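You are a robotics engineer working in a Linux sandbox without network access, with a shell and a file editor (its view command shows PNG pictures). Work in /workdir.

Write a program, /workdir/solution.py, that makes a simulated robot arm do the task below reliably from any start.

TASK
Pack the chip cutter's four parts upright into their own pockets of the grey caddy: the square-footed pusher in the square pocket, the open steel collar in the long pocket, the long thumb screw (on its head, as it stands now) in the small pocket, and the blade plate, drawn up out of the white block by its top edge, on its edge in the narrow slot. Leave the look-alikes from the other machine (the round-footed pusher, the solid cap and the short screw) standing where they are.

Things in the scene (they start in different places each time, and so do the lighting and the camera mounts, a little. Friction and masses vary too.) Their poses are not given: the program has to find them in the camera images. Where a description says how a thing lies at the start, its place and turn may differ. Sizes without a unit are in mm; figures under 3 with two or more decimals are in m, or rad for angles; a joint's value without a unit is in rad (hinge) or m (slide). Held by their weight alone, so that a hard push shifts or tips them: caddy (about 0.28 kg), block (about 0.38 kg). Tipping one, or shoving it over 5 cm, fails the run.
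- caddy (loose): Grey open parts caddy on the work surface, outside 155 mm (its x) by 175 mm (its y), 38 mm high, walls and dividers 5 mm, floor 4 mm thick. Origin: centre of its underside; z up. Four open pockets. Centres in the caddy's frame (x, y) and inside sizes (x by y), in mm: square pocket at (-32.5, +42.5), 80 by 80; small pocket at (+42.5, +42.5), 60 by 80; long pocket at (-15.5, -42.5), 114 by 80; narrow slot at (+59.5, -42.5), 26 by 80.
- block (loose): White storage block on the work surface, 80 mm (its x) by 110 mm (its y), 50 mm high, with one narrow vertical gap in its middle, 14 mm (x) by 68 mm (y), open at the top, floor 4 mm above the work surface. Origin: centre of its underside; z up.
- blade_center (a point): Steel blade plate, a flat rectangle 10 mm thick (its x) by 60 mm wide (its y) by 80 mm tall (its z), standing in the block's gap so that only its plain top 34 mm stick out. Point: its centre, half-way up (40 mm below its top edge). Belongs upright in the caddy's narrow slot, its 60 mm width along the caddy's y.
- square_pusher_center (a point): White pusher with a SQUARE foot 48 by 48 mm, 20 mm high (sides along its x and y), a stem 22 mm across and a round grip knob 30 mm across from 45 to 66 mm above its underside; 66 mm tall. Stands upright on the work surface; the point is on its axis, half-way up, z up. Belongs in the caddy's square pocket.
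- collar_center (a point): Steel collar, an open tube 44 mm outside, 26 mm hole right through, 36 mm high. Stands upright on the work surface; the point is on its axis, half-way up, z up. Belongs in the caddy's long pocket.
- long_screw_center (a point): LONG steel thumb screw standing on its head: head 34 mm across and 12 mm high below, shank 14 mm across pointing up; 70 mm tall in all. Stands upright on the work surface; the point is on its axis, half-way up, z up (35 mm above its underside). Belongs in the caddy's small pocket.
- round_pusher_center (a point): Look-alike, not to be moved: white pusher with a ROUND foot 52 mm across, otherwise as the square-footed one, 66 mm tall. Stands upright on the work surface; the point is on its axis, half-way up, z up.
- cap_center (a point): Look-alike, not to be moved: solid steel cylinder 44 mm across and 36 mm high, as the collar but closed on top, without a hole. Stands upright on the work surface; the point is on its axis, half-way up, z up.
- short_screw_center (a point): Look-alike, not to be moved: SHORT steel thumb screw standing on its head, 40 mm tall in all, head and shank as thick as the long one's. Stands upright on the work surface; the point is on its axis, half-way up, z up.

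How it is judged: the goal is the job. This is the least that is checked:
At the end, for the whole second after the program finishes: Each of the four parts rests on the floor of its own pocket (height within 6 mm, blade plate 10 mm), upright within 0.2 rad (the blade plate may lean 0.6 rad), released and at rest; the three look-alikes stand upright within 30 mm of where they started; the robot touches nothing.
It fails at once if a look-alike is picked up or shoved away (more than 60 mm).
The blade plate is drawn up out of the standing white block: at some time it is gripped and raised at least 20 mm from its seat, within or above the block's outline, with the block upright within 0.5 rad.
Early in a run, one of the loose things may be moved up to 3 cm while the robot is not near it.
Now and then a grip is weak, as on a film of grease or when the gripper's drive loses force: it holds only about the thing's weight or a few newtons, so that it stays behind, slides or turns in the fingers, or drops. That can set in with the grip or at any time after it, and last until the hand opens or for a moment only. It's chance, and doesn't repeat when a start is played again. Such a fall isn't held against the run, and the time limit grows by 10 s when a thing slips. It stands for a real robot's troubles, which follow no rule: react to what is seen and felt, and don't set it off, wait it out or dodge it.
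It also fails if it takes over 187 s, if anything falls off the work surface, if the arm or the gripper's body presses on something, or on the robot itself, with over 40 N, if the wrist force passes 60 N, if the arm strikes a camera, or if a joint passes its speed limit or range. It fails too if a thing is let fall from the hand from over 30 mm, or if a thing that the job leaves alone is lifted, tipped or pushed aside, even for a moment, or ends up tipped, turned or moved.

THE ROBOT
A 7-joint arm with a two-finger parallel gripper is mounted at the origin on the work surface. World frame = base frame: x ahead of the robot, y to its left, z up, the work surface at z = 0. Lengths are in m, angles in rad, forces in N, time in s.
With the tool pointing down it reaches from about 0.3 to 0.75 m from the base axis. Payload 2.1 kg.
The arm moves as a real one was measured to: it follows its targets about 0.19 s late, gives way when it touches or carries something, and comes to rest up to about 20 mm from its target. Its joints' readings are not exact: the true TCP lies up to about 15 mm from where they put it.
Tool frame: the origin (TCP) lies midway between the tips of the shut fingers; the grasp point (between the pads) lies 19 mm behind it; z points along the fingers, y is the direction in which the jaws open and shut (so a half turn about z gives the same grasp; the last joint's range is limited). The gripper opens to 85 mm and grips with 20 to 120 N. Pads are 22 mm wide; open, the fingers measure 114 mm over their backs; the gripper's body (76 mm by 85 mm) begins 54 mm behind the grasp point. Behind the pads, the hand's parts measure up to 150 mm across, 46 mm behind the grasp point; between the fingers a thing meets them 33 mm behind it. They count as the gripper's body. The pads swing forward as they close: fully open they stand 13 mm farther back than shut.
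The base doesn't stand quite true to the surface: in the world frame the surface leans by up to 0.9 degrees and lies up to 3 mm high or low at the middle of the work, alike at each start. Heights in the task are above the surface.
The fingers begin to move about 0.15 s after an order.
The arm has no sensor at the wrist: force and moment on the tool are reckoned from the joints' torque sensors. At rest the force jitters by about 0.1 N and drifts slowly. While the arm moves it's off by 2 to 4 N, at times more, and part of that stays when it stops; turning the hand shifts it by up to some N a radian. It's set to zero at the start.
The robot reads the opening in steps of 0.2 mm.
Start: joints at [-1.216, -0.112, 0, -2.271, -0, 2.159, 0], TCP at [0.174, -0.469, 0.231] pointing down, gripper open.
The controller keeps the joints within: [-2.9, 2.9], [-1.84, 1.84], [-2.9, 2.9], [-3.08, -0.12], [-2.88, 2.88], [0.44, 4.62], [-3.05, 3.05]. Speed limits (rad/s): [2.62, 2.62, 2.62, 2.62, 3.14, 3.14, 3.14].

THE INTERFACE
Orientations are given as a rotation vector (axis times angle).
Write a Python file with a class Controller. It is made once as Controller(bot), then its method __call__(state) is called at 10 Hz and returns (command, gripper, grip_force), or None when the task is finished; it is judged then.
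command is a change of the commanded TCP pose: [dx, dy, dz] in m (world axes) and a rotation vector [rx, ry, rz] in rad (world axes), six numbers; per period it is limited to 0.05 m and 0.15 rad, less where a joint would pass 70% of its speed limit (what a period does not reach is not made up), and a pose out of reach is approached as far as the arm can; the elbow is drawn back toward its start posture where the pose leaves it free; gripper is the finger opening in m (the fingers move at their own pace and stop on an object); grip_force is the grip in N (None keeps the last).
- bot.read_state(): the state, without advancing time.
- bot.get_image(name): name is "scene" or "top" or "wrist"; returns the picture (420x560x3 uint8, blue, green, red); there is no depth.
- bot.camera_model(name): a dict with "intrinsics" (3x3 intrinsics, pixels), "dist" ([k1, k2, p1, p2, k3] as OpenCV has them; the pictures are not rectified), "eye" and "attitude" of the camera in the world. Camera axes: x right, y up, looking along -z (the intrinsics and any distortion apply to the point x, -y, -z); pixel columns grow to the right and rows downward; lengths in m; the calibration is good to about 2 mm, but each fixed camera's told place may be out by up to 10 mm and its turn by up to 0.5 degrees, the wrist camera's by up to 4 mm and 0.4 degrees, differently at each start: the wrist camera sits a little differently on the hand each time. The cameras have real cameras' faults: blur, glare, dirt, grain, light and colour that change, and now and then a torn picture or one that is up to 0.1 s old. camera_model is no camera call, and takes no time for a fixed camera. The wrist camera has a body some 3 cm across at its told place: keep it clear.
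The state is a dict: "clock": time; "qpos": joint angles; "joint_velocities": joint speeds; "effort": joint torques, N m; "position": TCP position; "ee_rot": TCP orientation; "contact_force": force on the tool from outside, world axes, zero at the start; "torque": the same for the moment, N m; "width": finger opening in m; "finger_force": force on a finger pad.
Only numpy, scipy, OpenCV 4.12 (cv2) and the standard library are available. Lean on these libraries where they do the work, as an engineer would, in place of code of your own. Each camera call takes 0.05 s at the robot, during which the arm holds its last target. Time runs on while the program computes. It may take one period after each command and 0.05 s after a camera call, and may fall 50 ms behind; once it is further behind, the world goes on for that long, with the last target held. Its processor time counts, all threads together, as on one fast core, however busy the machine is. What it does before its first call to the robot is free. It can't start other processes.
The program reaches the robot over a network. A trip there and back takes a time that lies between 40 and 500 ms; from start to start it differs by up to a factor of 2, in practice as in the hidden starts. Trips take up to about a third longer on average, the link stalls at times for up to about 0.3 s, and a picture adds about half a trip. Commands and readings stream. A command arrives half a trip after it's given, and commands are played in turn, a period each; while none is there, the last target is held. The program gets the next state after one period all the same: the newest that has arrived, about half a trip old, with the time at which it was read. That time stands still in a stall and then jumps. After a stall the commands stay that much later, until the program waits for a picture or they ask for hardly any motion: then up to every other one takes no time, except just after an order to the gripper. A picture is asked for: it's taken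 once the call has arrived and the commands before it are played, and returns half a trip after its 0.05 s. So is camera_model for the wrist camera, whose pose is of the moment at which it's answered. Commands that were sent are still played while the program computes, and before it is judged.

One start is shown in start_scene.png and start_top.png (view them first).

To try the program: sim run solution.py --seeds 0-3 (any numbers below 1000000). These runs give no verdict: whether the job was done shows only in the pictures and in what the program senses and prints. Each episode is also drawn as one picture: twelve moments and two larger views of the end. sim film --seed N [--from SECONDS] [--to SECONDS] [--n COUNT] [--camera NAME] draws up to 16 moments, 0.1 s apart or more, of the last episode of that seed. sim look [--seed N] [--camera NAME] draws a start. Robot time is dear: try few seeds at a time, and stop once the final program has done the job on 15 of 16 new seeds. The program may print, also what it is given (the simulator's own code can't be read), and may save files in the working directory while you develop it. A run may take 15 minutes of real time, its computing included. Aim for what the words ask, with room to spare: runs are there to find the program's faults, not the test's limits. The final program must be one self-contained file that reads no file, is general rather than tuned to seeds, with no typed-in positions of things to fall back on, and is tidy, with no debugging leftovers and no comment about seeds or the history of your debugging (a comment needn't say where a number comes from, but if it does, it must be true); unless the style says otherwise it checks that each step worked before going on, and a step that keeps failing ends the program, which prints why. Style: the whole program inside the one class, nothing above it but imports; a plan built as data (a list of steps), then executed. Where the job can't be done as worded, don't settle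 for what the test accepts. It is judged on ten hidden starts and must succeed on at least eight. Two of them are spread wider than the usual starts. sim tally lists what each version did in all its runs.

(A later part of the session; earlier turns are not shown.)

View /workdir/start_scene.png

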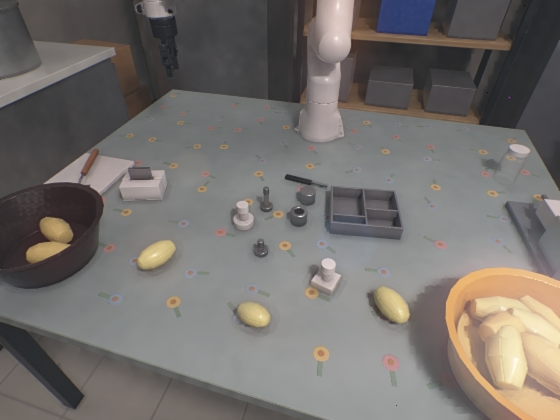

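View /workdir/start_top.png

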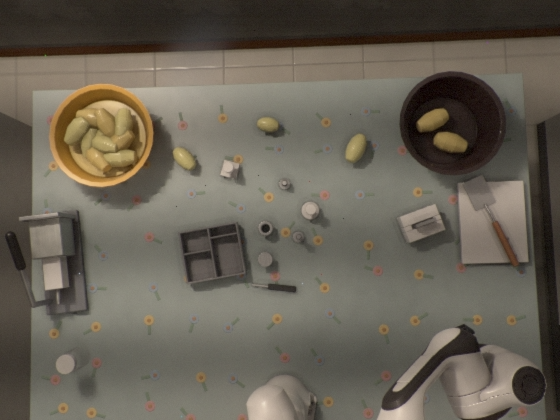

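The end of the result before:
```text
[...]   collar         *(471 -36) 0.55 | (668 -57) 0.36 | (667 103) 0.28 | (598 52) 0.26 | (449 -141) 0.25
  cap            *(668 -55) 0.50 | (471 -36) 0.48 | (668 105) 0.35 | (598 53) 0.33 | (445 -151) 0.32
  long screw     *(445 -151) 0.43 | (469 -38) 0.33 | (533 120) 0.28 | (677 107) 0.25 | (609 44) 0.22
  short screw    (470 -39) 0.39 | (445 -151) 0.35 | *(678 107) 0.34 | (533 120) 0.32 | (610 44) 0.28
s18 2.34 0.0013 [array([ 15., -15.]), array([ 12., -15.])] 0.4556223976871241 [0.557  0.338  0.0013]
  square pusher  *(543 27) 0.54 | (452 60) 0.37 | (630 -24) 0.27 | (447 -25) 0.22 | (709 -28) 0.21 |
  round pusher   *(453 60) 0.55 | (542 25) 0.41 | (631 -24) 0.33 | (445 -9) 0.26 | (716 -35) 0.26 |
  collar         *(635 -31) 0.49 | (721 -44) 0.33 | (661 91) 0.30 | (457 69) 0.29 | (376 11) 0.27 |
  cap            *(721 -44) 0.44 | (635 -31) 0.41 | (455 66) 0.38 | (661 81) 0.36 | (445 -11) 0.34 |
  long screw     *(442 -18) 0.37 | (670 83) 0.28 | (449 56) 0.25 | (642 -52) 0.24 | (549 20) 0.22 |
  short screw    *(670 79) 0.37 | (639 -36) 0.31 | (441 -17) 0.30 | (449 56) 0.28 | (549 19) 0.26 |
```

```bash
cd /workdir; sed -n 1,640p solution.py | cut -c1-200 | head -c 29500
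```

```bash
cd /workdir; sed -n '/def lower/,$p' solution.py | head -c 29900; wc solution.py
```

```text
from itertools import combinations, product
from math import dist
from types import SimpleNamespace as Record

import cv2
import numpy as np
from scipy import fft, ndimage, optimize
from scipy.spatial.transform import Rotation


class Controller:
    """Packs the chip cutter's four parts into the caddy.

    Things are found by matching the edges of their known shapes in wrist camera pictures.
    Each is measured again from close by just before it is needed, so that the errors of
    the arm's readings cancel. The steps of the plan are generators that yield commands.
    """

    class StepFailed(Exception):
        """A step's check did not hold."""

    class PutBack(StepFailed):
        """The part was set down again where it stood."""

    # Shapes are made of upright prisms, in mm: (form, x, y, half x, half y, bottom, top, solid).
    SHAPES = {
        "caddy": [("box", 0, 0, 77.5, 87.5, 0, 38, True),
                  ("box", -32.5, 42.5, 40, 40, 4, 38, False),
                  ("box", 42.5, 42.5, 30, 40, 4, 38, False),
                  ("box", -15.5, -42.5, 57, 40, 4, 38, False),
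                  ("box", 59.5, -42.5, 13, 40, 4, 38, False)],
        "block": [("box", 0, 0, 40, 55, 0, 50, True),
                  ("box", 0, 0, 7, 34, 4, 50, False),
                  ("box", 0, 0, 5, 30, 4, 84, True)],
        "blade": [("box", 0, 0, 5, 30, 0, 80, True)],
        "blade top": [("box", 0, 0, 5, 30, 50, 84, True)],
        "square pusher": [("box", 0, 0, 24, 24, 0, 20, True),
                          ("round", 0, 0, 11, 11, 20, 45, True),
                          ("round", 0, 0, 15, 15, 45, 66, True)],
        "round pusher": [("round", 0, 0, 26, 26, 0, 20, True),
                         ("round", 0, 0, 11, 11, 20, 45, True),
                         ("round", 0, 0, 15, 15, 45, 66, True)],
        "collar": [("round", 0, 0, 22, 22, 0, 36, True),
                   ("round", 0, 0, 13, 13, 0, 36, False)],
        "cap": [("round", 0, 0, 22, 22, 0, 36, True)],
        "long screw": [("round", 0, 0, 17, 17, 0, 12, True),
                       ("round", 0, 0, 7, 7, 12, 70, True)],
        "short screw": [("round", 0, 0, 17, 17, 0, 12, True),
                        ("round", 0, 0, 7, 7, 12, 40, True)],
    }
    BLADE_WINDOW = ("box", 0, 26, 25, 20)   # the cutting grid, in y and z; it shows which end is the bottom
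    SYMMETRY = {"caddy": 2 * np.pi, "block": np.pi, "blade": np.pi, "square pusher": np.pi / 2}
    SMALL = ("square pusher", "round pusher", "collar", "cap", "long screw", "short screw")
    # pocket: index into the caddy's shape; grip: height of the TCP above the part's underside;
    # width: its size between the pads; lying: tilt of its axis when it lies on the table;
    # hold: where along that axis it is then gripped;
    # lead: the least ratio of its own shape's match to its twin's (the cap's edges are all the collar's too).
    PARTS = {
        "long screw": Record(pocket=2, grip=0.037, width=0.014, lying=1.74, hold=0.054, twin="short screw", lead=0.93),
        "square pusher": Record(pocket=1, grip=0.037, width=0.030, lying=1.72, hold=0.056, twin="round pusher", lead=1.0),
        "collar": Record(pocket=3, grip=0.013, width=0.044, lying=np.pi / 2, hold=0.022, twin="cap", lead=0.83),
        "blade": Record(pocket=4, grip=0.055, width=0.010, lying=np.pi / 2, hold=0.06, twin=None),
    }
    # Edges of the open pads that the wrist camera sees against the table: tool frame, mm.
    PAD_EDGES = [((-8, -42.5, -13), (8, -42.5, -13)), ((-8, 42.5, -13), (8, 42.5, -13)),
                 ((10.1, -42.5, -15), (10.1, -42.5, -43)), ((10.1, 42.5, -15), (10.1, 42.5, -35)),
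                 ((-10.1, -43.5, -13), (-10.1, -48.5, -13)), ((-10.1, 43.5, -13), (-10.1, 48.5, -13)),
                 ((-10.1, -49.8, -15), (-10.1, -49.8, -38)), ((-10.1, 49.8, -15), (-10.1, 49.8, -38)),
                 ((10.1, -43.5, -49.2), (10.1, -47.5, -49.2))]
    SURVEY = [(0.53, -0.26, 0.37), (0.57, -0.07, 0.37), (0.52, 0.12, 0.37), (0.55, 0.31, 0.37)]
    MAP_CORNER, MAP_PITCH, MAP_SIZE = np.array([0.24, -0.576]), 0.003, (192, 384)
    # The arm: Denavit-Hartenberg links (length, offset, quarter turns of twist) and a model of its give.
    LINKS = [(0, 0.333, 0), (0, 0, -1), (0, 0.316, 1), (0.0825, 0, 1), (-0.0825, 0.384, -1), (0, 0, 1), (0.088, 0, 1)]
    TOOL_LENGTH = 0.2804
    RANGES = [(-2.9, 2.9), (-1.84, 1.84), (-2.9, 2.9), (-3.08, -0.12), (-2.88, 2.88), (0.44, 4.62), (-3.05, 3.05)]
    JOINT_STIFFNESS, HAND_STIFFNESS = [40, 30, 50, 25, 35, 25, 10], [400, 400, 400, 15, 15, 15]
    JOINT_FRICTION = [0.25, 0.65, 0.2, 0.25, 0.35, 0.8, 0.35]
    SLACK = np.repeat([0.0006, 0.003], 3)
    UP = np.array([0.0, 0.0, 1.0])
    OPEN = 0.085
    SPARE = 0.026       # how much wider than a part the fingers come down around it
    GRIP_FORCE = 60
    HOVER = 0.115       # TCP height at which the empty hand clears everything
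    CARRY = 0.095       # height of a carried part's underside
    MATCH = 0.25        # edge agreement from which a thing counts as seen
    TRACE = 0.2         # the same for a lost part, which is sought in its sharpest edges only
    SURE = 0.34         # the same, with room to spare
    TRIES = 4

    def __init__(self, bot):
        self.bot = bot
        self.things, self.last_seen = {}, {}
        self.plan = [("survey", None)]
        for part in self.PARTS:
            self.plan += [("pick", part), ("place", part), ("check", part)]
        self.plan.append(("inspect", None))
        self.commands = self.execute()

    def __call__(self, state):
        self.state = state
        return next(self.commands, None)

    # ---------------------------------------------------------------- the plan

    def execute(self):
        self.start_up()
        failures = {}
        while self.plan:
            step, part = self.plan.pop(0)
            try:
                yield from getattr(self, step)(part)
            except self.StepFailed as reason:
                label = f"{step} {part}" if part else step
                failures[label] = failures.get(label, 0) + 1
                print(f"{self.state['clock']:.1f} s: '{label}' failed: {reason}")
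                if failures[label] >= self.TRIES:
                    print(f"Giving up: '{label}' keeps failing.")
                    return
                self.replan(step, part, reason)
        print("All four parts are packed.")

    def replan(self, step, part, reason):
        if part is None or self.held or isinstance(reason, self.PutBack):
            self.plan.insert(0, (step, part))
        else:
            self.redo(part)

    def redo(self, part):
        self.plan = [(step, part) for step in ("find", "pick", "place", "check")] + [s for s in self.plan if s[1] != part]

    def require(self, condition, reason):
        if not condition:
            raise self.StepFailed(reason)

    def start_up(self):
        self.cameras = {}
        for name in ("top", "scene", "wrist"):
            model = self.bot.camera_model(name)
            lens = model["intrinsics"]
            self.cameras[name] = Record(
                lens=lens, eye=np.array(model["eye"]), rot=self.spin(model["attitude"]) @ np.diag([1, -1, -1]),
                maps=cv2.initUndistortRectifyMap(lens, model["dist"], None, lens, (560, 420), cv2.CV_32FC1))
        pos, rot = self.hand_pose()
        wrist = self.cameras["wrist"]
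        self.mount = Record(lens=wrist.lens, rot=rot.T @ wrist.rot, eye=rot.T @ (wrist.eye - pos))
        self.goal_pos, self.goal_rot = self.sent_pos, self.sent_rot = pos, rot
        self.trim, self.calm, self.direction = np.zeros(6), 0, np.zeros(7)
        self.posture = np.array(self.state["qpos"])
        self.opening = self.OPEN
        self.held = None

    def survey(self, _):
        fixed = [self.make_view(self.shoot(name)) for name in ("top", "scene")]
        shots = yield from self.sweep(self.SURVEY, self.down(0))
        self.calibrate(shots)
        self.find_all([self.make_view(shot) for shot in shots], fixed)

    def pick(self, name):
        part = self.PARTS[name]
        yield from self.approach(name)
        thing = self.things[name]
        rot = self.grasp_turn(thing)
        grasp = thing.pos + part.grip * self.UP
        self.opening = part.width + self.SPARE
        yield from self.move(np.r_[grasp[:2], self.goal_pos[2]], rot)
        yield from self.move(thing.pos + (self.height(name) + 0.01) * self.UP, speed=0.12)
        yield from self.settle(0.003)
        self.trim_height()
        yield from self.move(grasp, speed=0.06)
        yield from self.settle(0.002)
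        yield from self.grasp(thing, part.width)
        yield from self.lift(thing.pos)

    def approach(self, name):
        """Hovers over a part until it is seen right below the hand and told from its twin."""
        for _ in range(5):
            thing = self.things[name]
            height = thing.pos[2] + self.HOVER + (0.015 if name == "blade" else 0)
            yield from self.move(np.r_[thing.pos[:2], height], self.grasp_turn(thing))
            view = yield from self.look()
            self.measure_part(name, view)
            if np.linalg.norm((self.things[name].pos - thing.pos)[:2]) < 0.018:
                return
        raise self.StepFailed("it cannot be told where it stands")

    def place(self, name):
        rot = self.place_turn(name)
        over = self.pocket(name) - rot @ self.held.pos + (self.CARRY - 0.004) * self.UP
        yield from self.move(np.r_[self.goal_pos[:2], max(self.goal_pos[2], over[2] - 0.015)])
        yield from self.move(over, rot, bulge=self.detour(over))
        view = yield from self.look()
        self.measure_held(view)
        self.measure("caddy", view)
        rot = self.place_turn(name)
        seat = self.pocket(name) - rot @ self.held.pos
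        if np.linalg.norm((seat - over)[:2]) > 0.015:
            yield from self.move(np.r_[seat[:2], over[2]], rot)
        yield from self.move(seat + 0.049 * self.UP, rot, speed=0.08)
        yield from self.settle(0.002 if name == "blade" else 0.004)
        self.trim_height()
        gap = yield from self.lower(seat[2])
        self.require(gap < 0.016, "it met something above the pocket's floor")
        yield from self.let_go(self.pocket(name))

    def check(self, name):
        view = yield from self.look()
        self.require(self.seen_packed(name, [view]), "it is not seen standing in its pocket")

    def inspect(self, _):
        """A last look at the whole caddy; a part that is not in order goes back on the plan."""
        rot = self.down(self.yaw(self.goal_rot))
        yield from self.move(self.things["caddy"].pos + rot @ [0.03, -0.02, -0.19])
        view = yield from self.look()
        self.measure("caddy", view)
        for name in self.PARTS:
            if not self.seen_packed(name, [view]):
                self.redo(name)
                print(f"The {name} is no longer seen standing in its pocket.")

    def find(self, name):
        """Looks for a lost part, near where it was last known and then everywhere."""
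        if name in self.things:
            self.last_seen.setdefault(name, self.things.pop(name).pos)
        spot = self.last_seen[name]
        if self.state["finger_force"] > 1:
            yield from self.open(self.state["width"] + 0.016)
        yield from self.move(np.r_[self.goal_pos[:2], max(self.goal_pos[2], self.level + 0.14)], speed=0.1)
        rot = self.down(np.arctan2(spot[1], spot[0]))
        shots = yield from self.sweep([np.r_[spot[:2], self.level] + rot @ [0.02, y, -0.23] for y in (0.04, -0.09)], rot)
        thing = self.locate(name, shots, [spot])
        if thing.score < self.TRACE:
            shots = yield from self.sweep(self.SURVEY, self.down(0))
            spots = [np.array([x, y, 0]) for x in (0.43, 0.65) for y in (-0.33, -0.11, 0.11, 0.33)]
            thing = self.best([thing, self.locate(name, shots, spots)])
        self.require(thing.score > self.TRACE, "it is nowhere to be seen")
        self.things[name] = thing
        if self.packed(thing):
            self.plan = [s for s in self.plan if s[1] != name]
        elif self.tilt(thing) > 0.15:
            self.plan[:0] = [("take_up", name), ("stand_up", name)]

    def take_up(self, name):
        """Grips a fallen part with the hand tilted one way, so that tilting it the other way rights the part."""
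        way = self.way = self.righting(self.things[name])
        grasp, rot, width = self.side_grasp(self.things[name], way)
        yield from self.move(grasp + 0.13 * self.UP, self.down(self.yaw(rot)))
        yield from self.move(grasp + 0.1 * self.UP - 0.02 * rot[:, 2], rot)
        view = yield from self.look()
        old = self.things[name]
        thing = self.refine(self.search(name, [old.rot], old.pos, [view], 0.012), [view], [0.01, 0.01, 0.003, 0, 0, 0.1])
        self.require(thing.score > self.MATCH, "it is not seen where it lay")
        grasp, rot, width = self.side_grasp(thing, way)
        self.opening = min(width + self.SPARE, self.OPEN)
        yield from self.move(grasp + 0.1 * self.UP, rot)
        yield from self.move(grasp + 0.05 * self.UP, speed=0.1)
        yield from self.settle(0.003)
        self.trim_height()
        yield from self.lower(grasp[2], 0.024 if grasp[2] < self.level + 0.016 else 0.001)
        yield from self.tick([0, 0, self.setback(self.opening) - self.setback(width), 0, 0, 0])
        yield from self.settle(0.004)
        yield from self.grasp(thing, width)

    def stand_up(self, _):
        way = self.way
        yield from self.move(np.r_[self.goal_pos[:2], self.level + 0.14], speed=0.08)
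        yield from self.move(way.spot + 0.15 * self.UP, self.down(way.yaw), speed=0.2)
        rot = self.level_turn(way.yaw)
        yield from self.move(way.spot - rot @ self.held.pos + 0.075 * self.UP, rot)
        view = yield from self.look()
        self.measure_held(view)
        rot = self.level_turn(way.yaw)
        seat = way.spot - rot @ self.held.pos
        yield from self.move(seat + 0.03 * self.UP, rot, speed=0.08)
        yield from self.settle(0.003)
        self.trim_height()
        yield from self.lower(seat[2])
        yield from self.let_go(way.spot)
        yield from self.move(way.spot + 0.15 * self.UP, self.down(way.yaw))

    # ---------------------------------------------------------------- geometry of the job

    @staticmethod
    def spin(vector):
        return cv2.Rodrigues(np.array(vector, float))[0]

    def turn(self, angle):
        return self.spin(angle * self.UP)

    def down(self, yaw):
        return self.turn(yaw) @ np.diag([1.0, -1.0, -1.0])

    @staticmethod
    def yaw(rot):
        return np.arctan2(rot[1, 0], rot[0, 0])

    def upright(self, rot):
        return self.turn(self.yaw(rot))

    @staticmethod
    def tilt(thing):
        return np.arccos(np.clip(thing.rot[2, 2], -1, 1))

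    def centre(self, thing):
        return thing.pos + thing.rot[:, 2] * self.height(thing.name) / 2

    def height(self, name):
        return max(prism[6] for prism in self.SHAPES[name]) / 1000

    @property
    def level(self):
        """The table's height in the arm's readings."""
        return np.mean(list(self.levels.values()))

    def pocket(self, name):
        caddy = self.things["caddy"]
        prism = self.SHAPES["caddy"][self.PARTS[name].pocket]
        return caddy.pos + caddy.rot @ np.array([prism[1], prism[2], prism[5]]) / 1000

    def covers(self, thing, pos, margin):
        half = np.array(self.SHAPES[thing.name][0][3:5]) / 1000
        return np.all(np.abs((pos - thing.pos) @ thing.rot)[:2] < half + margin)

    def packed(self, thing):
        caddy = self.things["caddy"]
        prism = self.SHAPES["caddy"][self.PARTS[thing.name].pocket]
        x, y, z = abs((thing.pos - self.pocket(thing.name)) @ caddy.rot) * 1000
        return x < prism[3] + 3 and y < prism[4] and z < 14 and self.tilt(thing) < (0.5 if thing.name == "blade" else 0.15)

    def surface(self, thing):
        """Points along a thing's rims."""
        rings = [self.ring(p, z, 5)[:, :3] for p in self.SHAPES[thing.name] for z in p[5:7]]
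        return np.vstack(rings) / 1000 @ thing.rot.T + thing.pos

    def obstacles(self, ignored):
        return np.vstack([self.clutter] + [self.surface(t) for t in self.things.values() if t.name not in ignored])

    def detour(self, target):
        """A sideways bulge of the way to the target that keeps a carried part from passing over other things."""
        start, way = self.goal_pos, (target - self.goal_pos) * [1, 1, 0]
        side = np.cross(self.UP, way) / max(np.linalg.norm(way), 0.2)
        others = np.array([t.pos for t in self.things.values() if t.name in self.SMALL])
        share = np.linspace(0.1, 0.9, 25)[:, None]

        def merit(bulge):
            path = start + share * way + 4 * share * (1 - share) * bulge
            room = np.linalg.norm((path[:, None] - others)[..., :2], axis=2).min(1)
            reach = np.hypot(path[:, 0], path[:, 1])
            return (np.minimum(room, 0.07).mean() - 0.04 * np.linalg.norm(bulge)
                    - np.maximum(reach - 0.72, 0).max() - np.maximum(0.38 - reach, 0).max())
        return max((side * b for b in np.linspace(-0.14, 0.14, 15)), key=merit)

    def setback(self, opening):
        """How far the finger tips stand behind the TCP."""
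        return 0.013 * (opening / self.OPEN) ** 3

    def clearance(self, cloud, pos, rot, opening):
        """Room between the hand and both the points and the table, as it moves along its axis to the pose."""
        x, y, z = ((cloud - pos) @ rot).T
        half = opening / 2
        # Fingers, links, body, camera, wrist: (centre x, half x, half y, distance behind the TCP).
        boxes = [(0, 0.012, half + 0.015, 0), (0, 0.02, min(0.075, half + 0.036), 0.036), (0, 0.038, 0.075, 0.068),
                 (-0.074, 0.02, 0.045, 0.122), (0, 0.065, 0.065, 0.16)]
        rooms = [np.maximum(np.hypot(np.maximum(abs(x - cx) - hx, 0), np.maximum(abs(y) - hy, 0)), 2 * (z + back)).min()
                 for cx, hx, hy, back in boxes]
        heights = [pos[2] + rot[2] @ [cx, 0, -back] - abs(rot[2, 0]) * hx - self.level for cx, hx, _, back in boxes[1:]]
        return min(rooms + heights)

    def side_grasp(self, thing, way):
        """TCP, attitude and width for gripping a fallen part with the hand leaning toward the part's top."""
        part, axis = self.PARTS[thing.name], thing.rot[:, 2]
        yaw, width = np.arctan2(axis[1], axis[0]), part.width
        if thing.name == "blade":
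            flat = abs(thing.rot[2, 0]) > abs(thing.rot[2, 1])
            width = 0.06 if flat else width
        rot = self.turn(yaw) @ self.spin([0, way.lean, 0]) @ self.down(way.flip)
        pos = thing.pos + part.hold * axis + 0.013 * rot[:, 2]
        lowest = self.level + 0.002 + 0.011 * np.sin(way.lean)
        return pos - rot[:, 2] * max(0, lowest - pos[2]) / np.cos(way.lean), rot, width

    def righting(self, thing):
        """The roomiest way within the arm's range to grip a fallen part and to set it upright somewhere."""
        cloud, tilt = self.obstacles([thing.name]), self.tilt(thing)
        spots = [np.array([x, y, self.level]) for x in np.linspace(0.46, 0.64, 5) for y in np.linspace(-0.28, 0.28, 13)]
        spots = sorted(spots, key=lambda p: 0.02 * dist(p, thing.pos) - min(np.linalg.norm((cloud - p)[:, :2], axis=1).min(), 0.08))
        ways = []
        for lean, flip in product(np.arange(max(0, tilt - 1.35), min(tilt, 0.86), 0.14), (0, np.pi)):
            pos, rot, width = self.side_grasp(thing, Record(lean=lean, flip=flip))
            room = self.clearance(cloud, pos, rot, width + self.SPARE)
            for spot, twist in product(spots[:8], (-1.9, -1.4, -0.9, 0.9, 1.4, 1.9)):
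                yaw = np.arctan2(spot[1], spot[0]) + twist
                end_rot = self.down(yaw) @ self.spin(self.between_axes(thing.rot[:, 2] @ rot, -self.UP))
                end = spot - end_rot @ ((thing.pos - pos) @ rot)
                end_room = self.clearance(cloud, end, end_rot, width + 0.017)
                merit = min(room, 0.015) + min(end_room, 0.02) - 0.01 * abs(lean - 0.42 * tilt)
                route = [(pos + 0.13 * self.UP, self.down(self.yaw(rot))), (pos, rot),
                         (spot + 0.15 * self.UP, self.down(yaw)), (end, end_rot)]
                if room > 0 and end_room > 0.008:
                    ways.append(Record(lean=lean, flip=flip, spot=spot, yaw=yaw, merit=merit, route=route))
        stuck = set()
        for way in sorted(ways, key=lambda w: -w.merit):
            if (way.lean, way.flip) not in stuck:
                legs = self.reachable(way.route)
                if legs == len(way.route):
                    return way
                if legs < 2:
                    stuck.add((way.lean, way.flip))
        raise self.StepFailed("it lies where the hand cannot get at it")

    def level_turn(self, yaw):
        """The hand's attitude at this yaw that holds its part upright."""
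        axis = self.held.rot[:, 2] * [1, 0, 1]
        return self.down(yaw) @ self.spin(self.between_axes(axis, -self.UP))

    def best_turn(self, yaws, pos, opening, ignored):
        """Of the given yaws, one that leaves the hand room and keeps the wrist near its middle."""
        cloud = self.obstacles(ignored)
        bearing = np.arctan2(pos[1], pos[0])

        def merit(yaw):
            twist = abs((yaw - bearing + np.pi) % (2 * np.pi) - np.pi)
            room = min(self.clearance(cloud, pos, self.down(yaw), opening), 0.025)
            return room - 0.003 * twist - 0.002 * self.angle(self.down(yaw), self.goal_rot) - (twist > 2.4)
        return self.down(max(yaws, key=merit))

    def grasp_turn(self, thing):
        part = self.PARTS[thing.name]
        if thing.name == "blade":
            yaws = self.yaw(thing.rot) + np.array([-0.5, 0.5]) * np.pi
        else:
            yaws = np.arange(-np.pi, np.pi, np.pi / 24)
        return self.best_turn(yaws, thing.pos + part.grip * self.UP, part.width + self.SPARE, [thing.name])

    def place_turn(self, name):
        """The hand's attitude that holds the part upright and square with its pocket."""
        base = self.yaw(self.things["caddy"].rot)
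        if name == "square pusher":
            yaws = base - self.yaw(self.level_turn(0) @ self.held.rot) + np.arange(4) * np.pi / 2
        elif name == "long screw":
            yaws = base + np.array([0, np.pi])
        else:
            yaws = base + np.array([-0.5, 0.5]) * np.pi
        seat = self.pocket(name) + self.held.pos[2] * self.UP
        return self.level_turn(self.yaw(self.best_turn(yaws, seat, self.held.width + 0.017, [name])))

    @staticmethod
    def between_axes(axis, target):
        normal = np.cross(axis, target)
        return normal * np.arctan2(np.linalg.norm(normal), axis @ target) / (np.linalg.norm(normal) + 1e-12)

    # ---------------------------------------------------------------- motion

    def hand_pose(self):
        return np.array(self.state["position"]), self.spin(self.state["ee_rot"])

    @staticmethod
    def between(target, rot):
        return Rotation.from_matrix(target @ rot.T).as_rotvec()

    def angle(self, target, rot):
        return np.linalg.norm(self.between(target, rot))

    def pose_error(self):
        pos, rot = self.hand_pose()
        return np.r_[self.goal_pos - pos, self.between(self.goal_rot, rot)]

    def kinematics(self, joints):
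        """The TCP's position, attitude and Jacobian."""
        rot, pos, origins, axes = np.eye(3), np.zeros(3), [], []
        for (length, offset, twist), angle in zip(self.LINKS, joints):
            pos = pos + length * rot[:, 0]
            rot = rot @ self.spin([twist * np.pi / 2, 0, 0]) @ self.turn(angle)
            pos = pos + offset * rot[:, 2]
            origins.append(pos)
            axes.append(rot[:, 2])
        pos = pos + self.TOOL_LENGTH * rot[:, 2]
        return pos, rot, np.c_[np.cross(axes, pos - origins), axes].T

    def reachable(self, route):
        """How many legs of a route the arm can follow while its joints stay well within their ranges."""
        joints, start = np.array(self.state["qpos"]), (self.goal_pos, self.goal_rot)
        for legs, end in enumerate(route):
            for goal_pos, goal_rot in self.path(*start, *end, np.r_[0.1:1:10j, 1]):
                pos, rot, jacobian = self.kinematics(joints)
                inverse = np.linalg.pinv(jacobian)
                joints += inverse @ np.r_[goal_pos - pos, self.between(goal_rot, rot)]
                joints += 0.3 * (np.eye(7) - inverse @ jacobian) @ (self.posture - joints)
                if np.any(np.abs(joints - np.mean(self.RANGES, 1)) > np.ptp(self.RANGES, axis=1) / 2 - 0.15):
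                    return legs
            if dist(pos, goal_pos) > 0.005 or joints[3] > -0.8:
                return legs
            start = end
        return len(route)

    def friction_lead(self, motion):
        """How far the command must lead the goal to overcome the joints' friction."""
        jacobian = self.kinematics(self.state["qpos"])[2]
        self.direction = np.clip(self.direction + np.linalg.pinv(jacobian) @ motion / 0.002, -1, 1)
        stiffness = jacobian.T @ np.diag(self.HAND_STIFFNESS) @ jacobian + np.diag(self.JOINT_STIFFNESS)
        return jacobian @ np.linalg.solve(stiffness, self.direction * self.JOINT_FRICTION)

    def tick(self, motion=(0, 0, 0, 0, 0, 0), steer=(1, 1, 0, 1, 1, 1)):
        """One period. Along axes whose goal has stood still, the arm's remaining offset is trimmed away."""
        motion = np.array(motion, float)
        self.goal_pos, self.goal_rot = self.goal_pos + motion[:3], self.spin(motion[3:]) @ self.goal_rot
        self.calm = 0 if np.abs(np.delete(motion, 2)).max() > 1e-4 else self.calm + 1
        error = self.pose_error()
        error -= np.clip(error, -self.SLACK, self.SLACK)
        change = np.clip(self.trim + 0.12 * error * steer * (self.calm > 7), -40 * self.SLACK, 40 * self.SLACK) - self.trim
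        self.trim += change
        offset = self.trim + self.friction_lead(motion + 0.5 * change)
        pos, rot = self.goal_pos + offset[:3], self.spin(offset[3:]) @ self.goal_rot
        command = np.r_[pos - self.sent_pos, self.between(rot, self.sent_rot)]
        self.sent_pos, self.sent_rot = pos, rot
        yield command, self.opening, self.GRIP_FORCE
        if self.held and self.state["width"] < self.held.width - 0.006:
            self.last_seen[self.held.name], self.held = self.hand_pose()[0], None
            raise self.StepFailed("it slipped out of the fingers")

    def swing(self, start_pos, start_rot, pos, rot):
        """The turn about the vertical between two poses, the way round that the wrist's range allows."""
        bearing = [np.arctan2(p[1], p[0]) for p in (start_pos, pos)]
        twist = [(self.yaw(r) - b + np.pi) % (2 * np.pi) - np.pi for r, b in zip((start_rot, rot), bearing)]
        return bearing[1] + twist[1] - bearing[0] - twist[0]

    def path(self, start_pos, start_rot, pos, rot, shares, bulge=0.0):
        swing = self.swing(start_pos, start_rot, pos, rot)
        tilt = self.between(self.turn(-swing) @ rot, start_rot)
        return [(start_pos + s * (pos - start_pos) + 4 * s * (1 - s) * bulge,
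                 self.turn(s * swing) @ self.spin(s * tilt) @ start_rot) for s in shares]

    def move(self, pos, rot=None, speed=0.25, bulge=0.0, until=lambda: False):
        ends = (self.goal_pos, self.goal_rot, pos, self.goal_rot if rot is None else rot)
        distance = dist(pos, self.goal_pos) + 2 * np.linalg.norm(bulge)
        tilt = dist(ends[1][2], ends[3][2])
        duration = max(distance / speed, np.sqrt(6 * distance), abs(self.swing(*ends)) / 0.8, tilt / 0.5)
        times = np.linspace(0, 1, int(10 * duration) + 2)[1:]
        for way_pos, way_rot in self.path(*ends, times ** 2 * (3 - 2 * times), bulge):
            yield from self.tick(np.r_[way_pos - self.goal_pos, self.between(way_rot, self.goal_rot)])
            if until():
                return

    def wait(self, periods):
        for _ in range(periods):
            yield from self.tick(steer=0)

    def hand_speed(self):
        twist = self.kinematics(self.state["qpos"])[2] @ self.state["joint_velocities"]
        return np.linalg.norm(twist[:3]) + 0.15 * np.linalg.norm(twist[3:])

    def rest(self):
        yield from self.wait(5)
        for _ in range(15):
            if self.hand_speed() < 0.012 and np.linalg.norm(self.pose_error()[:3]) < 0.025:
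                return
            yield from self.wait(1)

    def settle(self, tolerance):
        """Waits until the hand stands on the vertical through the goal."""
        for period in range(30):
            error = self.pose_error()
            if (period > 4 and self.hand_speed() < 0.015 and abs(error[2]) < 0.015
                    and np.linalg.norm(error[:2]) < tolerance and np.linalg.norm(error[3:]) < 12 * tolerance):
                return
            yield from self.tick()
        self.require(np.linalg.norm(error[:2]) < 0.007, "the hand does not reach its place")

    def trim_height(self):
        """Done only as a descent goes on, because correcting upward would reverse the joints' friction."""
        self.trim[2] += np.clip(self.pose_error()[2], -0.012, 0.012)

    def lower(self, level, depth=0.024):
        """Goes down to about the level until the hand is held up; returns the height above the l
```

```text
    def lower(self, level, depth=0.024):
        """Goes down to about the level until the hand is held up; returns the height above the level."""
        forces = []
        while self.goal_pos[2] > level - depth:
            yield from self.tick([0, 0, -0.004 if self.goal_pos[2] > level + 0.004 else -0.002, 0, 0, 0])
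            forces.append(self.state["contact_force"][2])
            if forces[-1] - np.median(forces[:14]) > 3.5:
                yield from self.tick([0, 0, -0.6 * self.pose_error()[2], 0, 0, 0])
                break
        return self.state["position"][2] - level

    def grasp(self, thing, width):
        while self.opening > width - 0.004:
            self.opening -= 0.007
            yield from self.wait(1)
        self.opening = 0.0
        for period in range(14):
            yield from self.wait(1)
            if period > 2 and self.state["finger_force"] > 0.8 * self.GRIP_FORCE:
                break
        self.require(abs(self.state["width"] - width) < 0.005, "the fingers did not close on it")
        pos, rot = self.hand_pose()
        self.held = Record(name=thing.name, width=width, pos=(thing.pos - pos) @ rot * [1, 0, 1],
                           rot=self.goal_rot.T @ thing.rot)
        del self.things[thing.name]
        self.last_seen.pop(thing.name, None)

    def lift(self, source):
        """Raises the held part to carrying height, but puts it back if the grip gives way."""
        def weak():
            return self.state["finger_force"] < 0.4 * self.GRIP_FORCE
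        start = self.goal_pos
        if not weak():
            rise = self.level + self.CARRY - source[2]
            yield from self.move(start + rise * self.UP, speed=0.08, until=weak)
        if weak():
            yield from self.lower(start[2], 0.004)
            yield from self.wait(2)
            yield from self.let_go(source)
            raise self.PutBack("the grip was weak")

    def open(self, opening):
        self.opening = min(opening, self.OPEN)
        for _ in range(20):
            yield from self.wait(1)
            if self.state["width"] > self.opening - 0.003:
                break

    def let_go(self, place):
        """Releases the part that now stands at the place, and withdraws upward."""
        held, self.held = self.held, None
        self.things[held.name] = Record(name=held.name, rot=self.upright(self.goal_rot @ held.rot), pos=place)
        yield from self.open(held.width + 0.017)
        if abs(self.goal_rot[2, 2]) < 0.9:
            yield from self.move(self.goal_pos - 0.035 * self.goal_rot[:, 2], speed=0.06)
        yield from self.move(np.r_[self.goal_pos[:2], place[2] + self.HOVER + 0.01], speed=0.11)

    # ---------------------------------------------------------------- pictures

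    def shoot(self, camera="wrist"):
        """A picture as an edge field (strength and doubled angle), with maps of warm colour and of glare."""
        image = cv2.remap(self.bot.get_image(camera), *self.cameras[camera].maps, cv2.INTER_LINEAR)
        self.state = self.bot.read_state()
        logs = np.log(cv2.GaussianBlur(np.float32(image), (0, 0), 0.8) + np.float32(0.25 * np.median(image) + 4))
        mix = np.float32([[0.25, 0.45, 0.3], [0, -1.6, 1.6], [0.7, -0.35, -0.35]])
        grey, red, blue = cv2.split(cv2.transform(logs, mix))
        field = 0
        for channel in (grey, cv2.GaussianBlur(red, (0, 0), 1), cv2.GaussianBlur(blue, (0, 0), 1)):
            field = field + ((cv2.Scharr(channel, -1, 1, 0) + 1j * cv2.Scharr(channel, -1, 0, 1)) / 32) ** 2
        size = np.sqrt(np.abs(field)) + 1e-6
        floor = cv2.GaussianBlur(size, (0, 0), 3) + 3 * np.median(size[::4, ::4]) + 0.006
        warmth = logs[..., 2] - logs[..., 0]
        pos, rot = self.hand_pose()
        return Record(camera=camera, pos=pos, rot=rot, width=self.state["width"],
                      field=np.complex64(field / (size * np.hypot(size, floor))),
                      warm=np.float32(warmth - np.median(warmth[60:280, 100:460]) > 0.19),
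                      glare=cv2.erode(np.float32(image[..., 1] > 245), np.ones((7, 7))))

    def look(self):
        if not self.held:
            self.opening = self.OPEN
        yield from self.rest()
        return self.make_view(self.shoot())

    def sweep(self, places, rot):
        self.opening = self.OPEN
        shots = []
        for pos in places:
            yield from self.move(np.array(pos), rot, speed=0.3)
            yield from self.rest()
            shots.append(self.shoot())
        return shots

    def hand_mask(self, width):
        mask = np.ones((420, 560), np.float32)
        half, tip = 500 * width, -13 * (width / self.OPEN) ** 3
        finger = [(x, y, z) for x in (-12, 13) for y in (half - 1, half + 14) for z in (tip, tip - 45)]
        links = [(x, y, z) for x in (-19, 19) for y, z in ((half, tip - 38), (half + 27, tip - 42), (62, -88), (5, -88))]
        for corners in (finger, links):
            for side in (1, -1):
                pixels = self.project(self.mount, np.array(corners) * [1, side, 1] / 1000)
                cv2.fillConvexPoly(mask, cv2.convexHull(np.int32(pixels)), 0)
        mask[400:] = mask[:3] = mask[:, :3] = mask[:, -3:] = 0
        return mask

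    def make_view(self, shot, masked=True):
        """A shot with its camera's pose. Layers: the edge field's two parts, what is visible, warm colour."""
        view = self.cameras[shot.camera]
        view, free = Record(lens=view.lens, rot=view.rot, eye=view.eye, shot=shot), np.ones_like(shot.warm)
        if shot.camera == "wrist":
            view.rot, view.eye = shot.rot @ self.mount.rot, shot.pos + shot.rot @ self.mount.eye
            if masked:
                free = self.hand_mask(shot.width)
        field = shot.field * free * (1 - cv2.dilate(shot.warm, np.ones((3, 3))))
        view.sharp = cv2.merge([field.real, field.imag, free * (1 - 0.8 * shot.glare), shot.warm * free])
        view.soft = cv2.GaussianBlur(view.sharp, (0, 0), 2 if shot.camera == "wrist" else 1) * np.float32([1.6, 1.6, 1, 1])
        return view

    @staticmethod
    def project(view, points):
        rays = (points - view.eye) @ (view.rot @ view.lens.T)
        return rays[..., :2] / rays[..., 2:]

    def calibrate(self, shots):
        """Corrects the camera's place on the hand from where the open pads appear."""
        blank = np.zeros_like(shots[0].warm)
        mean = Record(camera="wrist", field=np.mean([s.field for s in shots], 0), warm=blank, glare=blank,
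                      pos=np.zeros(3), rot=np.eye(3))
        views = [self.make_view(mean, masked=False)]
        pads = self.best(self.search("pads", [np.eye(3)], z * self.UP, views, 0.009, 0.0008, "sharp")
                         for z in np.linspace(-0.008, 0.008, 17))
        pads = self.refine(pads, views, [0.02, 0.02, 0.02, 0, 0, 0], ["sharp"])
        self.require(pads.score > self.MATCH, "the fingers are not seen")
        self.mount.eye = self.mount.eye - pads.pos

    # ---------------------------------------------------------------- shape matching

    @staticmethod
    def best(fits):
        return max(fits, key=lambda fit: fit.score)

    @staticmethod
    def inside(shape, points):
        filled = np.zeros(points.shape[:-1], bool)
        for form, cx, cy, hx, hy, z0, z1, solid in shape:
            x, y, z = abs(points[..., 0] - cx), abs(points[..., 1] - cy), points[..., 2]
            skin = 0.4 if solid else -0.4
            within = np.hypot(x, y) < hx - skin if form == "round" else (x < hx - skin) & (y < hy - skin)
            within &= (z > z0 + skin) & (z < z1 - skin)
            filled = filled | within if solid else filled & ~within
        return filled

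    @staticmethod
    def ring(prism, z, step):
        """Points and tangents around a prism at one height."""
        form, cx, cy, hx, hy = prism[:5]
        if form == "round":
            turn = np.linspace(0, 2 * np.pi, max(12, int(2 * np.pi * hx / step)), endpoint=False)
            x, y = np.cos(turn), np.sin(turn)
            tx, ty = -y, x
        else:
            u, v = ((np.arange(n) + 0.5) * 2 / n - 1 for n in (int(2 * hx / step) + 1, int(2 * hy / step) + 1))
            x, y = np.r_[u, u, v * 0 - 1, v * 0 + 1], np.r_[u * 0 - 1, u * 0 + 1, v, v]
            tx = np.r_[np.ones(2 * len(u)), np.zeros(2 * len(v))]
            ty = 1 - tx
        return np.c_[cx + hx * x, cy + hy * y, x * 0 + z, tx, ty, x * 0]

    def outline(self, name, rot, pos, view):
        """Points and tangents of the edges that face the view, in the thing's frame."""
        if name == "pads":
            starts, ends = np.array(self.PAD_EDGES).transpose(1, 0, 2) / 1000
            return np.vstack(np.linspace(starts, ends, 10)), np.tile(np.sign(ends - starts), (10, 1))
        shape = self.SHAPES[name]
        eye = 1000 * (view.eye - pos) @ rot
        step = {"caddy": 8, "block": 5}.get(name, 3)
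        edges = []
        for prism in shape:
            form, cx, cy, hx, hy, z0, z1, solid = prism
            edges += [self.ring(prism, z1, step), self.ring(prism, z0, 2 * step)]
            posts = []
            if form == "box":
                posts = [(cx + a * hx, cy + b * hy) for a in (-1, 1) for b in (-1, 1)]
            elif solid:
                spread = np.arccos(min(1, hx / np.hypot(*eye[:2])))
                posts = [(hx * np.cos(a), hx * np.sin(a)) for a in np.arctan2(eye[1], eye[0]) + [-spread, spread]]
            count = int((z1 - z0) / step)
            edges += [[[x, y, z0 + (z1 - z0) * (k + 0.5) / count, 0, 0, 1]] for x, y in posts for k in range(count)]
        if name == "blade" and abs(eye[0]) > 0.5 * np.linalg.norm(eye):
            y, z, _, ty, tz, _ = self.ring(self.BLADE_WINDOW, 0, 2).T
            edges.append(np.c_[y * 0 + 5 * np.sign(eye[0]), y, z, y * 0, ty, tz])
        edges = np.vstack(edges)
        rays = eye - edges[:, :3]
        rays /= np.linalg.norm(rays, axis=1, keepdims=True)
        along = np.r_[1, 2, 3.5, 5:90:4][:, None, None]
        sight = edges[:, :3] + along * rays
        hidden = self.inside(shape, sight).any(0)
        caddy = self.things.get("caddy")
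        if caddy and name in self.PARTS and self.covers(caddy, pos, 0.02):
            sight = (sight[1:14] @ rot.T + 1000 * (pos - caddy.pos)) @ caddy.rot
            hidden |= (self.inside(self.SHAPES["caddy"], sight) & (sight[..., 2] > 15)).any(0)
        edges = edges[~hidden] if (~hidden).sum() > 10 else edges
        return edges[:, :3] / 1000, edges[:, 3:]

    def template(self, name, rot, pos, view, most=1000):
        """At most so many outline points, each with its edge's doubled normal and its weight in the view."""
        points, tangents = self.outline(name, rot, pos, view)
        kept = np.linspace(0, len(points) - 1, min(most, len(points))).astype(int)
        points, tangents = points[kept], tangents[kept]
        world = points @ rot.T + pos
        step = self.project(view, world + 1e-4 * tangents @ rot.T) - self.project(view, world)
        angle = 2 * np.arctan2(step[:, 0], -step[:, 1])
        length = np.hypot(*step.T)
        weight = np.float32(np.minimum(1, length / np.percentile(length, 70)))
        return Record(view=view, points=points, weight=weight, normal=np.float32([np.cos(angle), np.sin(angle)] * weight).T)

    def agreement(self, templates, rot, places, layer="sharp"):
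        """How well the pictures' edges run along the templates, for each of several places."""
        total = seen = count = 0
        for t in templates:
            matrix = t.view.rot @ t.view.lens.T
            rays = np.float32((places - t.view.eye) @ matrix)[:, None] + np.float32(t.points @ rot.T @ matrix)
            values = cv2.remap(getattr(t.view, layer), rays[..., :2] / rays[..., 2:], None, cv2.INTER_LINEAR)
            total = total + values[..., 0] @ t.normal[:, 0] + values[..., 1] @ t.normal[:, 1]
            seen = seen + values[..., 2] @ t.weight
            count += t.weight.sum()
        return total / np.maximum(seen, 0.6 * count)

    def search(self, name, rots, pos, views, reach, pitch=0.002, layer="soft"):
        """The best of the given turns on a level grid of places about pos."""
        steps = np.arange(-reach, reach + 1e-6, pitch)
        places = pos + np.stack(np.meshgrid(steps, steps, 0.0), -1).reshape(-1, 3)
        fits = []
        for rot in rots:
            templates = [self.template(name, rot, pos, v, max(48, 150000 // len(places))) for v in views]
            scores = self.agreement(templates, rot, places, layer)
            fits.append(Record(name=name, rot=rot, pos=places[scores.argmax()], score=scores.max()))
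        return self.best(fits)

    def refine(self, thing, views, freedom, layers=("soft", "sharp")):
        """The best pose near the given one; freedom is the expected error along and about x, y, z."""
        freedom = np.array(freedom, float)
        loose = freedom > 0
        unit = np.diag([0.001, 0.001, 0.001, 0.012, 0.012, 0.012])
        if len(views) == 1:
            unit[:3, 2] = 0.003 * self.ray(thing, views[0]) * loose[:3]

        def pose(x):
            change = unit[:, loose] @ x
            return self.spin(change[3:]) @ thing.rot, thing.pos + change[:3]

        def cost(x):
            rot, pos = pose(x)
            surprise = np.sum(((unit[:, loose] @ x)[loose] / freedom[loose]) ** 2)
            return 0.2 * surprise - 50 * self.agreement(templates, rot, pos[None], layer)[0]

        def slope(x):
            return np.array([cost(x + d) - cost(x - d) for d in 0.4 * np.eye(len(x))]) / 0.8

        x = np.zeros(loose.sum())
        for layer in layers:
            templates = [self.template(thing.name, *pose(x), v) for v in views]
            x = optimize.minimize(cost, x, jac=slope, method="L-BFGS-B", options=dict(maxiter=15, maxls=5, ftol=2e-4)).x
        rot, pos = pose(x)
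        return Record(name=thing.name, rot=rot, pos=pos, score=self.agreement(templates, rot, pos[None])[0])

    def ray(self, thing, view):
        """The shift, per unit of z, that changes a thing's size in the view but not its place."""
        sight = thing.pos + thing.rot[:, 2] * (0.03 if thing.name != "pads" else -0.03) - view.eye
        return sight / sight[2]

    def seeing(self, views, pos):
        pixels = [np.int32(self.project(v, pos + 0.03 * self.UP)) for v in views]
        return [v for v, (col, row) in zip(views, pixels)
                if 12 < col < 548 and 5 < row < 400 and v.sharp[row, col, 2] > 0]

    def fit(self, name, rots, pos, views, reach, rise):
        """The pose of an upright thing within reach of pos, whose height is known to about rise."""
        views = self.seeing(views, pos) or views[:1]
        tilt = 0.015 if name == "caddy" else 0
        freedom = [0.02, 0.02, rise, tilt, tilt, 0.3 if name in self.SYMMETRY else 0]
        thing = self.refine(self.search(name, rots, pos, views, reach), views, freedom)
        thing.score -= 0.5 * np.mean([self.warmth(thing, view) for view in views])
        return thing

    def warmth(self, thing, view):
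        """Warm colour in a supposed screw: it gives away the table's printed flowers, whose edges are alike."""
        if "screw" not in thing.name:
            return 0
        return cv2.remap(view.soft, np.float32([[self.project(view, thing.pos)]]), None, cv2.INTER_LINEAR)[0, 0, 3]

    def all_turns(self, name, pitch):
        return [self.turn(a) for a in np.arange(0, self.SYMMETRY.get(name, pitch) - 1e-6, pitch)]

    # ---------------------------------------------------------------- finding things

    def plan_view(self, view, z):
        """The view carried onto the map at height z: edge field, validity and warm colour."""
        cells = np.c_[np.eye(3)[:, [1, 0]] * self.MAP_PITCH, np.r_[self.MAP_CORNER, z] - view.eye]
        flat = cv2.warpPerspective(view.soft, view.lens @ view.rot.T @ cells, self.MAP_SIZE[::-1],
                                   flags=cv2.INTER_LINEAR | cv2.WARP_INVERSE_MAP)
        field = (flat[..., 0] - 1j * flat[..., 1]) * np.complex64(np.exp(2j * self.yaw(view.rot)))
        return field, flat[..., 2], flat[..., 3]

    def merged(self, views, z):
        field, valid, warm = map(sum, zip(*(self.plan_view(v, z) for v in views)))
        return field / (valid + 0.7), warm / (valid + 0.01)

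    def candidates(self, name, views, table, count):
        """Poses, anywhere on the map, at which the thing's upward edges fit best."""
        shape = self.SHAPES[name]
        spectra = {top: fft.fft2(self.merged(views, table + top / 1000)[0]) for top in {p[6] for p in shape}}
        rots = self.all_turns(name, 0.07 if name == "caddy" else 0.13)
        scores = []
        for rot in rots:
            spectrum_sum = 0
            for top, spectrum in spectra.items():
                edges = np.vstack([self.ring(p, top, 3) for p in shape if p[6] == top])
                cells = np.rint(edges[:, :3] @ rot.T / 1000 / self.MAP_PITCH).astype(int)
                along = edges[:, 3:] @ rot.T
                kernel = np.zeros(self.MAP_SIZE, np.complex64)
                np.add.at(kernel, (cells[:, 0], cells[:, 1]), -(along[:, 0] + 1j * along[:, 1]) ** 2)
                spectrum_sum = spectrum_sum + spectrum * fft.fft2(kernel).conj()
            scores.append(fft.ifft2(spectrum_sum).real)
        best, which = np.max(scores, 0), np.argmax(scores, 0)
        if "screw" in name:
            best[ndimage.maximum_filter(self.merged(views, table)[1], 5) > 0.3] = 0
        peaks = np.argwhere((best == ndimage.maximum_filter(best, 11)) & (best > 0))
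        peaks = peaks[np.argsort(-best[tuple(peaks.T)])[:count]]
        return [Record(rot=rots[which[tuple(p)]], pos=np.r_[self.MAP_CORNER + p * self.MAP_PITCH, table]) for p in peaks]

    def register(self, view, views, table):
        """Shifts a fixed camera so that it sees the table's coloured pattern where the wrist views do."""
        theirs, mine = (warm - cv2.GaussianBlur(warm, (0, 0), 4)
                        for warm in (self.merged(views, table)[1], self.merged([view], table)[1]))
        overlap = cv2.matchTemplate(np.pad(theirs, 16), mine, cv2.TM_CCORR)
        shift = np.array(np.unravel_index(overlap.argmax(), overlap.shape)) - 16
        view.eye = view.eye + np.r_[shift * self.MAP_PITCH, 0]

    def sighting(self, name, rots, pos, views):
        """A thing near pos, matched in each view on its own, as it may have been nudged between them."""
        sights, weights = [], []
        for view in self.seeing(views, pos):
            rough = self.search(name, rots, pos, [view], 0.024, 0.003)
            nudges = (-0.07, 0, 0.07) if name in self.SMALL else (-0.03, 0, 0.03)
            turns = [self.turn(a) @ rough.rot for a in nudges] if name in self.SYMMETRY else rots
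            sight = self.search(name, turns, rough.pos, [view], 0.003, 0.001, "sharp")
            sight.score -= 0.5 * self.warmth(sight, view)
            sight.view = view
            sights.append(sight)
            weights.append(1 if view.shot.camera == "wrist" else 0.7)
        scores = np.array([s.score for s in sights])
        if not sights:
            return Record(name=name, rot=rots[0], pos=pos, score=0)
        thing = sights[np.argmax(scores * weights + 0.03 * np.arange(len(sights)))]
        thing.score = scores @ weights / (sum(weights) + 0.2)
        return thing

    def find_all(self, wrist, fixed):
        table = max(np.linspace(-0.021, 0.021, 15),
                    key=lambda z: np.linalg.norm(sum(self.plan_view(v, z)[0] for v in wrist)))
        for view in fixed:
            self.register(view, wrist, table)
        views, overhead = fixed + wrist, fixed[:1] + wrist
        self.things, things = {}, {}

        def free(name, count):
            found = self.candidates(name, overhead, table, 30)
            return [c for c in found if not any(self.covers(t, c.pos, 0.01) for t in things.values())][:count]

        for name in ("caddy", "block"):
            things[name] = self.best(self.sighting(name, [c.rot], c.pos, views) for c in free(name, 4))
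        spots = []
        for guess in (g for rank in zip(*(free(name, 5) for name in self.SMALL)) for g in rank):
            if all(np.linalg.norm(guess.pos - spot) > 0.025 for spot in spots):
                spots.append(guess.pos)
        options = [sorted((self.sighting(name, self.all_turns(name, 0.2), spot, views) for spot in spots),
                          key=lambda fit: -fit.score)[:5] for name in self.SMALL]
        self.options = options
        apart = (choice for choice in product(*options)
                 if all(dist(a.pos, b.pos) > 0.04 for a, b in combinations(choice, 2)))
        things.update(zip(self.SMALL, max(apart, key=lambda choice: sum(t.score for t in choice), default=[])))
        for name in ("caddy", "block") + self.SMALL:
            self.require(name in things and things[name].score > 0.2, f"the {name} is not found")
        self.things = things
        close = [self.rematch(Record(name=t.name, rot=t.rot, pos=t.pos + 0.006 * self.UP), t.view)
                 for t in (things["caddy"], things["block"]) if t.view.shot.camera == "wrist"]
        self.levels = {t.name: t.pos[2] for t in close if t.score > self.SURE} or {"pattern": table}
        for thing in things.values():
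            thing.pos[2] = self.level
        things["blade"] = Record(name="blade", rot=things["block"].rot, pos=things["block"].pos + 0.004 * self.UP)
        bulky = ndimage.binary_opening(self.merged(wrist, table + 0.025)[1] > 0.4, np.ones((10, 10)))
        cells = np.argwhere(bulky & ~ndimage.binary_erosion(bulky))
        self.clutter = np.c_[self.MAP_CORNER + cells * self.MAP_PITCH, np.full(len(cells), self.level + 0.05)]

    def rematch(self, old, view):
        """A thing's pose in one view, allowing for its having been nudged."""
        name, rot = old.name, self.upright(old.rot)
        turns = np.linspace(-0.32, 0.32, 9) if name in self.SYMMETRY else [0]
        nudges = (-0.04, 0, 0.04) if name in self.SYMMETRY else [0]
        # A small round part's size in the picture says too little about its distance.
        rises, rise = ((-0.012, -0.004, 0.004, 0.012), 0.005) if name in self.SYMMETRY else ([0], 0.0015)
        rough = self.search(name, [self.turn(a) @ rot for a in turns], old.pos, [view], 0.042, 0.003)
        starts = [(rot, old.pos)] + [(rough.rot, rough.pos + z * self.ray(rough, view)) for z in rises]
        return self.best(self.fit(name, [self.turn(a) @ rot for a in nudges], pos, [view], 0.008, rise)
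                         for rot, pos in starts)

    def measure(self, name, view):
        thing = self.rematch(self.things[name], view)
        self.require(thing.score > self.MATCH, f"the {name} is not seen where it was")
        self.things[name] = thing
        if name in ("caddy", "block"):
            self.levels[name] = thing.pos[2]
        return thing

    def measure_part(self, name, view):
        thing = self.things[name]
        if name == "blade" and self.covers(self.things["block"], thing.pos, 0):
            block = self.measure("block", view)
            top = self.fit("blade top", [block.rot], block.pos, [view], 0.004, 0.001)
            shift = np.clip((top.pos - block.pos) @ block.rot, -0.004, 0.004) * [0.5, 1, 0] * (top.score > self.SURE)
            self.things[name] = Record(name=name, rot=block.rot, pos=block.pos + block.rot @ shift + 0.004 * self.UP)
            return
        on_table = not self.covers(self.things["caddy"], thing.pos, 0)
        if on_table:
            thing.pos = np.r_[thing.pos[:2], self.level]
        thing = self.measure(name, view)
        twin = self.PARTS[name].twin
        if twin:
            rival = self.fit(twin, self.all_turns(twin, 0.2), thing.pos, [view], 0.008, 0.0015)
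            if thing.score < self.PARTS[name].lead * rival.score:
                other = self.things[twin]
                self.things[twin], self.things[name] = rival, Record(name=name, rot=other.rot, pos=other.pos)
                return
        self.require(thing.score > self.SURE, "it is not seen standing where it was")
        self.refresh([view], name)

    def refresh(self, views, ignored):
        """Follows the other things in view, where they are clearly seen."""
        for name, old in self.things.items():
            if name == ignored or name == "blade" or not self.seeing(views, old.pos):
                continue
            new = self.fit(name, [old.rot], old.pos, views, 0.01, 0.004)
            if new.score < self.SURE:
                new = self.fit(name, [old.rot], old.pos, views, 0.034, 0.004)
            others = [t for t in self.things.values() if t is not old and t.name in self.SMALL]
            if new.score > self.SURE + 0.06 and all(np.linalg.norm(t.pos - new.pos) > 0.03 for t in others):
                self.things[name] = new

    def measure_held(self, view):
        """Sees whether the part has slid or turned between the pads."""
        held = self.held
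        local = Record(**{**vars(view), **vars(self.mount)})
        expected = self.refine(held, [local], [0.004, 0, 0.005, 0, 0, 0])
        pivot = np.array([0, 0, -0.012])
        slid = []
        for angle in np.linspace(-0.6, 0.6, 13):
            turn = self.spin([0, angle, 0])
            places = pivot + turn @ (held.pos - pivot) + np.mgrid[-9:10:2, 0:1, -6:29:2].reshape(3, -1).T / 1000
            scores = self.agreement([self.template(held.name, turn @ held.rot, places.mean(0), local)], turn @ held.rot, places, "soft")
            slid.append(Record(name=held.name, rot=turn @ held.rot, pos=places[scores.argmax()], score=scores.max()))
        slid = self.refine(self.best(slid), [local], [0.004, 0, 0.005, 0, 0.1, 0])
        seen = slid if slid.score > expected.score + 0.1 else expected
        if seen.score > self.MATCH and (seen is slid or dist(seen.pos, held.pos) < 0.012):
            held.pos, held.rot = seen.pos, seen.rot

    def in_pocket(self, name, views):
        """The best match for the part standing somewhere in its pocket."""
        seat, caddy = self.pocket(name), self.things["caddy"]
        if name == "blade":
            return self.best(self.fit(name, [caddy.rot @ self.spin([0, lean, 0])], seat - 0.02 * lean * caddy.rot[:, 0],
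                                      views, 0.01 - 0.015 * abs(lean), 0.002) for lean in np.linspace(-0.42, 0.42, 11))
        return self.fit(name, self.all_turns(name, 0.12), seat, views, 0.036 if name == "collar" else 0.022, 0.003)

    def seen_packed(self, name, views):
        thing = self.in_pocket(name, views)
        if thing.score > self.SURE and self.packed(thing):
            self.things[name] = thing
            return True
        return False

    def without_known(self, shot):
        """A view in which the edges of the things that are accounted for are blanked, and soft shadows too."""
        view = self.make_view(shot)
        keep = np.ones((420, 560), np.float32)
        for thing in self.things.values():
            if thing.name == "caddy":
                points, tangents = self.outline("caddy", thing.rot, thing.pos, view)
                ends = np.stack([points - 0.008 * tangents, points + 0.008 * tangents], 1) @ thing.rot.T + thing.pos
                cv2.polylines(keep, np.int32(self.project(view, ends)), False, 0, 3)
            else:
                pixels = self.project(view, self.surface(thing))
                cv2.fillConvexPoly(keep, cv2.convexHull(np.int32(pixels)), 0)
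        crisp = 1.3 * (shot.field - 0.8 * ndimage.gaussian_filter(shot.field, 3))
        return self.make_view(Record(**{**vars(shot), "field": crisp * cv2.erode(keep, np.ones((3, 3)))}))

    def resting_poses(self, name, spot):
        """Families of poses in which a dropped part may have come to rest about the spot."""
        lying = self.PARTS[name].lying
        kinds = [(0, 0, 0), (lying, 0, 0)] + [(lying, np.pi / 2, 0)] * (name == "blade")
        if self.covers(self.things["caddy"], spot, 0.07):
            kinds += [(tilt, 0, 0.008) for tilt in (0.35, 0.7, 1.05)] + [(tilt, 0, 0.03) for tilt in (1.2, 1.6, 2.0)]
        for tilt, roll, lift in kinds:
            attitude = self.spin([0, tilt, 0]) @ self.turn(roll)
            lowest = self.surface(Record(name=name, rot=attitude, pos=0))[:, 2].min()
            turns = [self.turn(a) for a in np.arange(36) * np.pi / 18] if tilt else self.all_turns(name, 0.2)
            yield Record(rots=[turn @ attitude for turn in turns], z=self.level + lift - lowest, propped=lift > 0)

    def locate(self, name, shots, spots):
        """The part's most likely pose near any of the spots."""
        whole = [self.make_view(shot) for shot in shots]
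        self.refresh(whole, name)
        fits = [fit for fit in [self.in_pocket(name, whole)] if self.seeing(whole, fit.pos) and self.packed(fit)]
        block = self.things["block"]
        if name == "blade" and self.seeing(whole, block.pos):
            top = self.fit("blade top", [block.rot], block.pos, whole, 0.006, 0.002)
            fits.append(Record(name=name, rot=block.rot, pos=block.pos + 0.004 * self.UP, score=top.score))
        if any(fit.score > self.SURE + 0.1 for fit in fits):
            return self.best(fits)
        for fit in fits:
            fit.score -= 0.08   # the views used below give lower scores
        views = [self.without_known(shot) for shot in shots]
        for spot in spots:
            near = self.seeing(views, spot)[:2] or views[:2]
            for family in self.resting_poses(name, spot):
                middles = [np.r_[spot[:2] - rot[:2, 2] * self.height(name) / 2, family.z] for rot in family.rots]
                rough = [self.search(name, [rot], pos, near, 0.08 if family.propped else 0.16, 0.004)
                         for rot, pos in zip(family.rots, middles)]
                lean = 0.25 if family.propped else 0.08 * (self.til 1103  7028 59643 solution.py
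```

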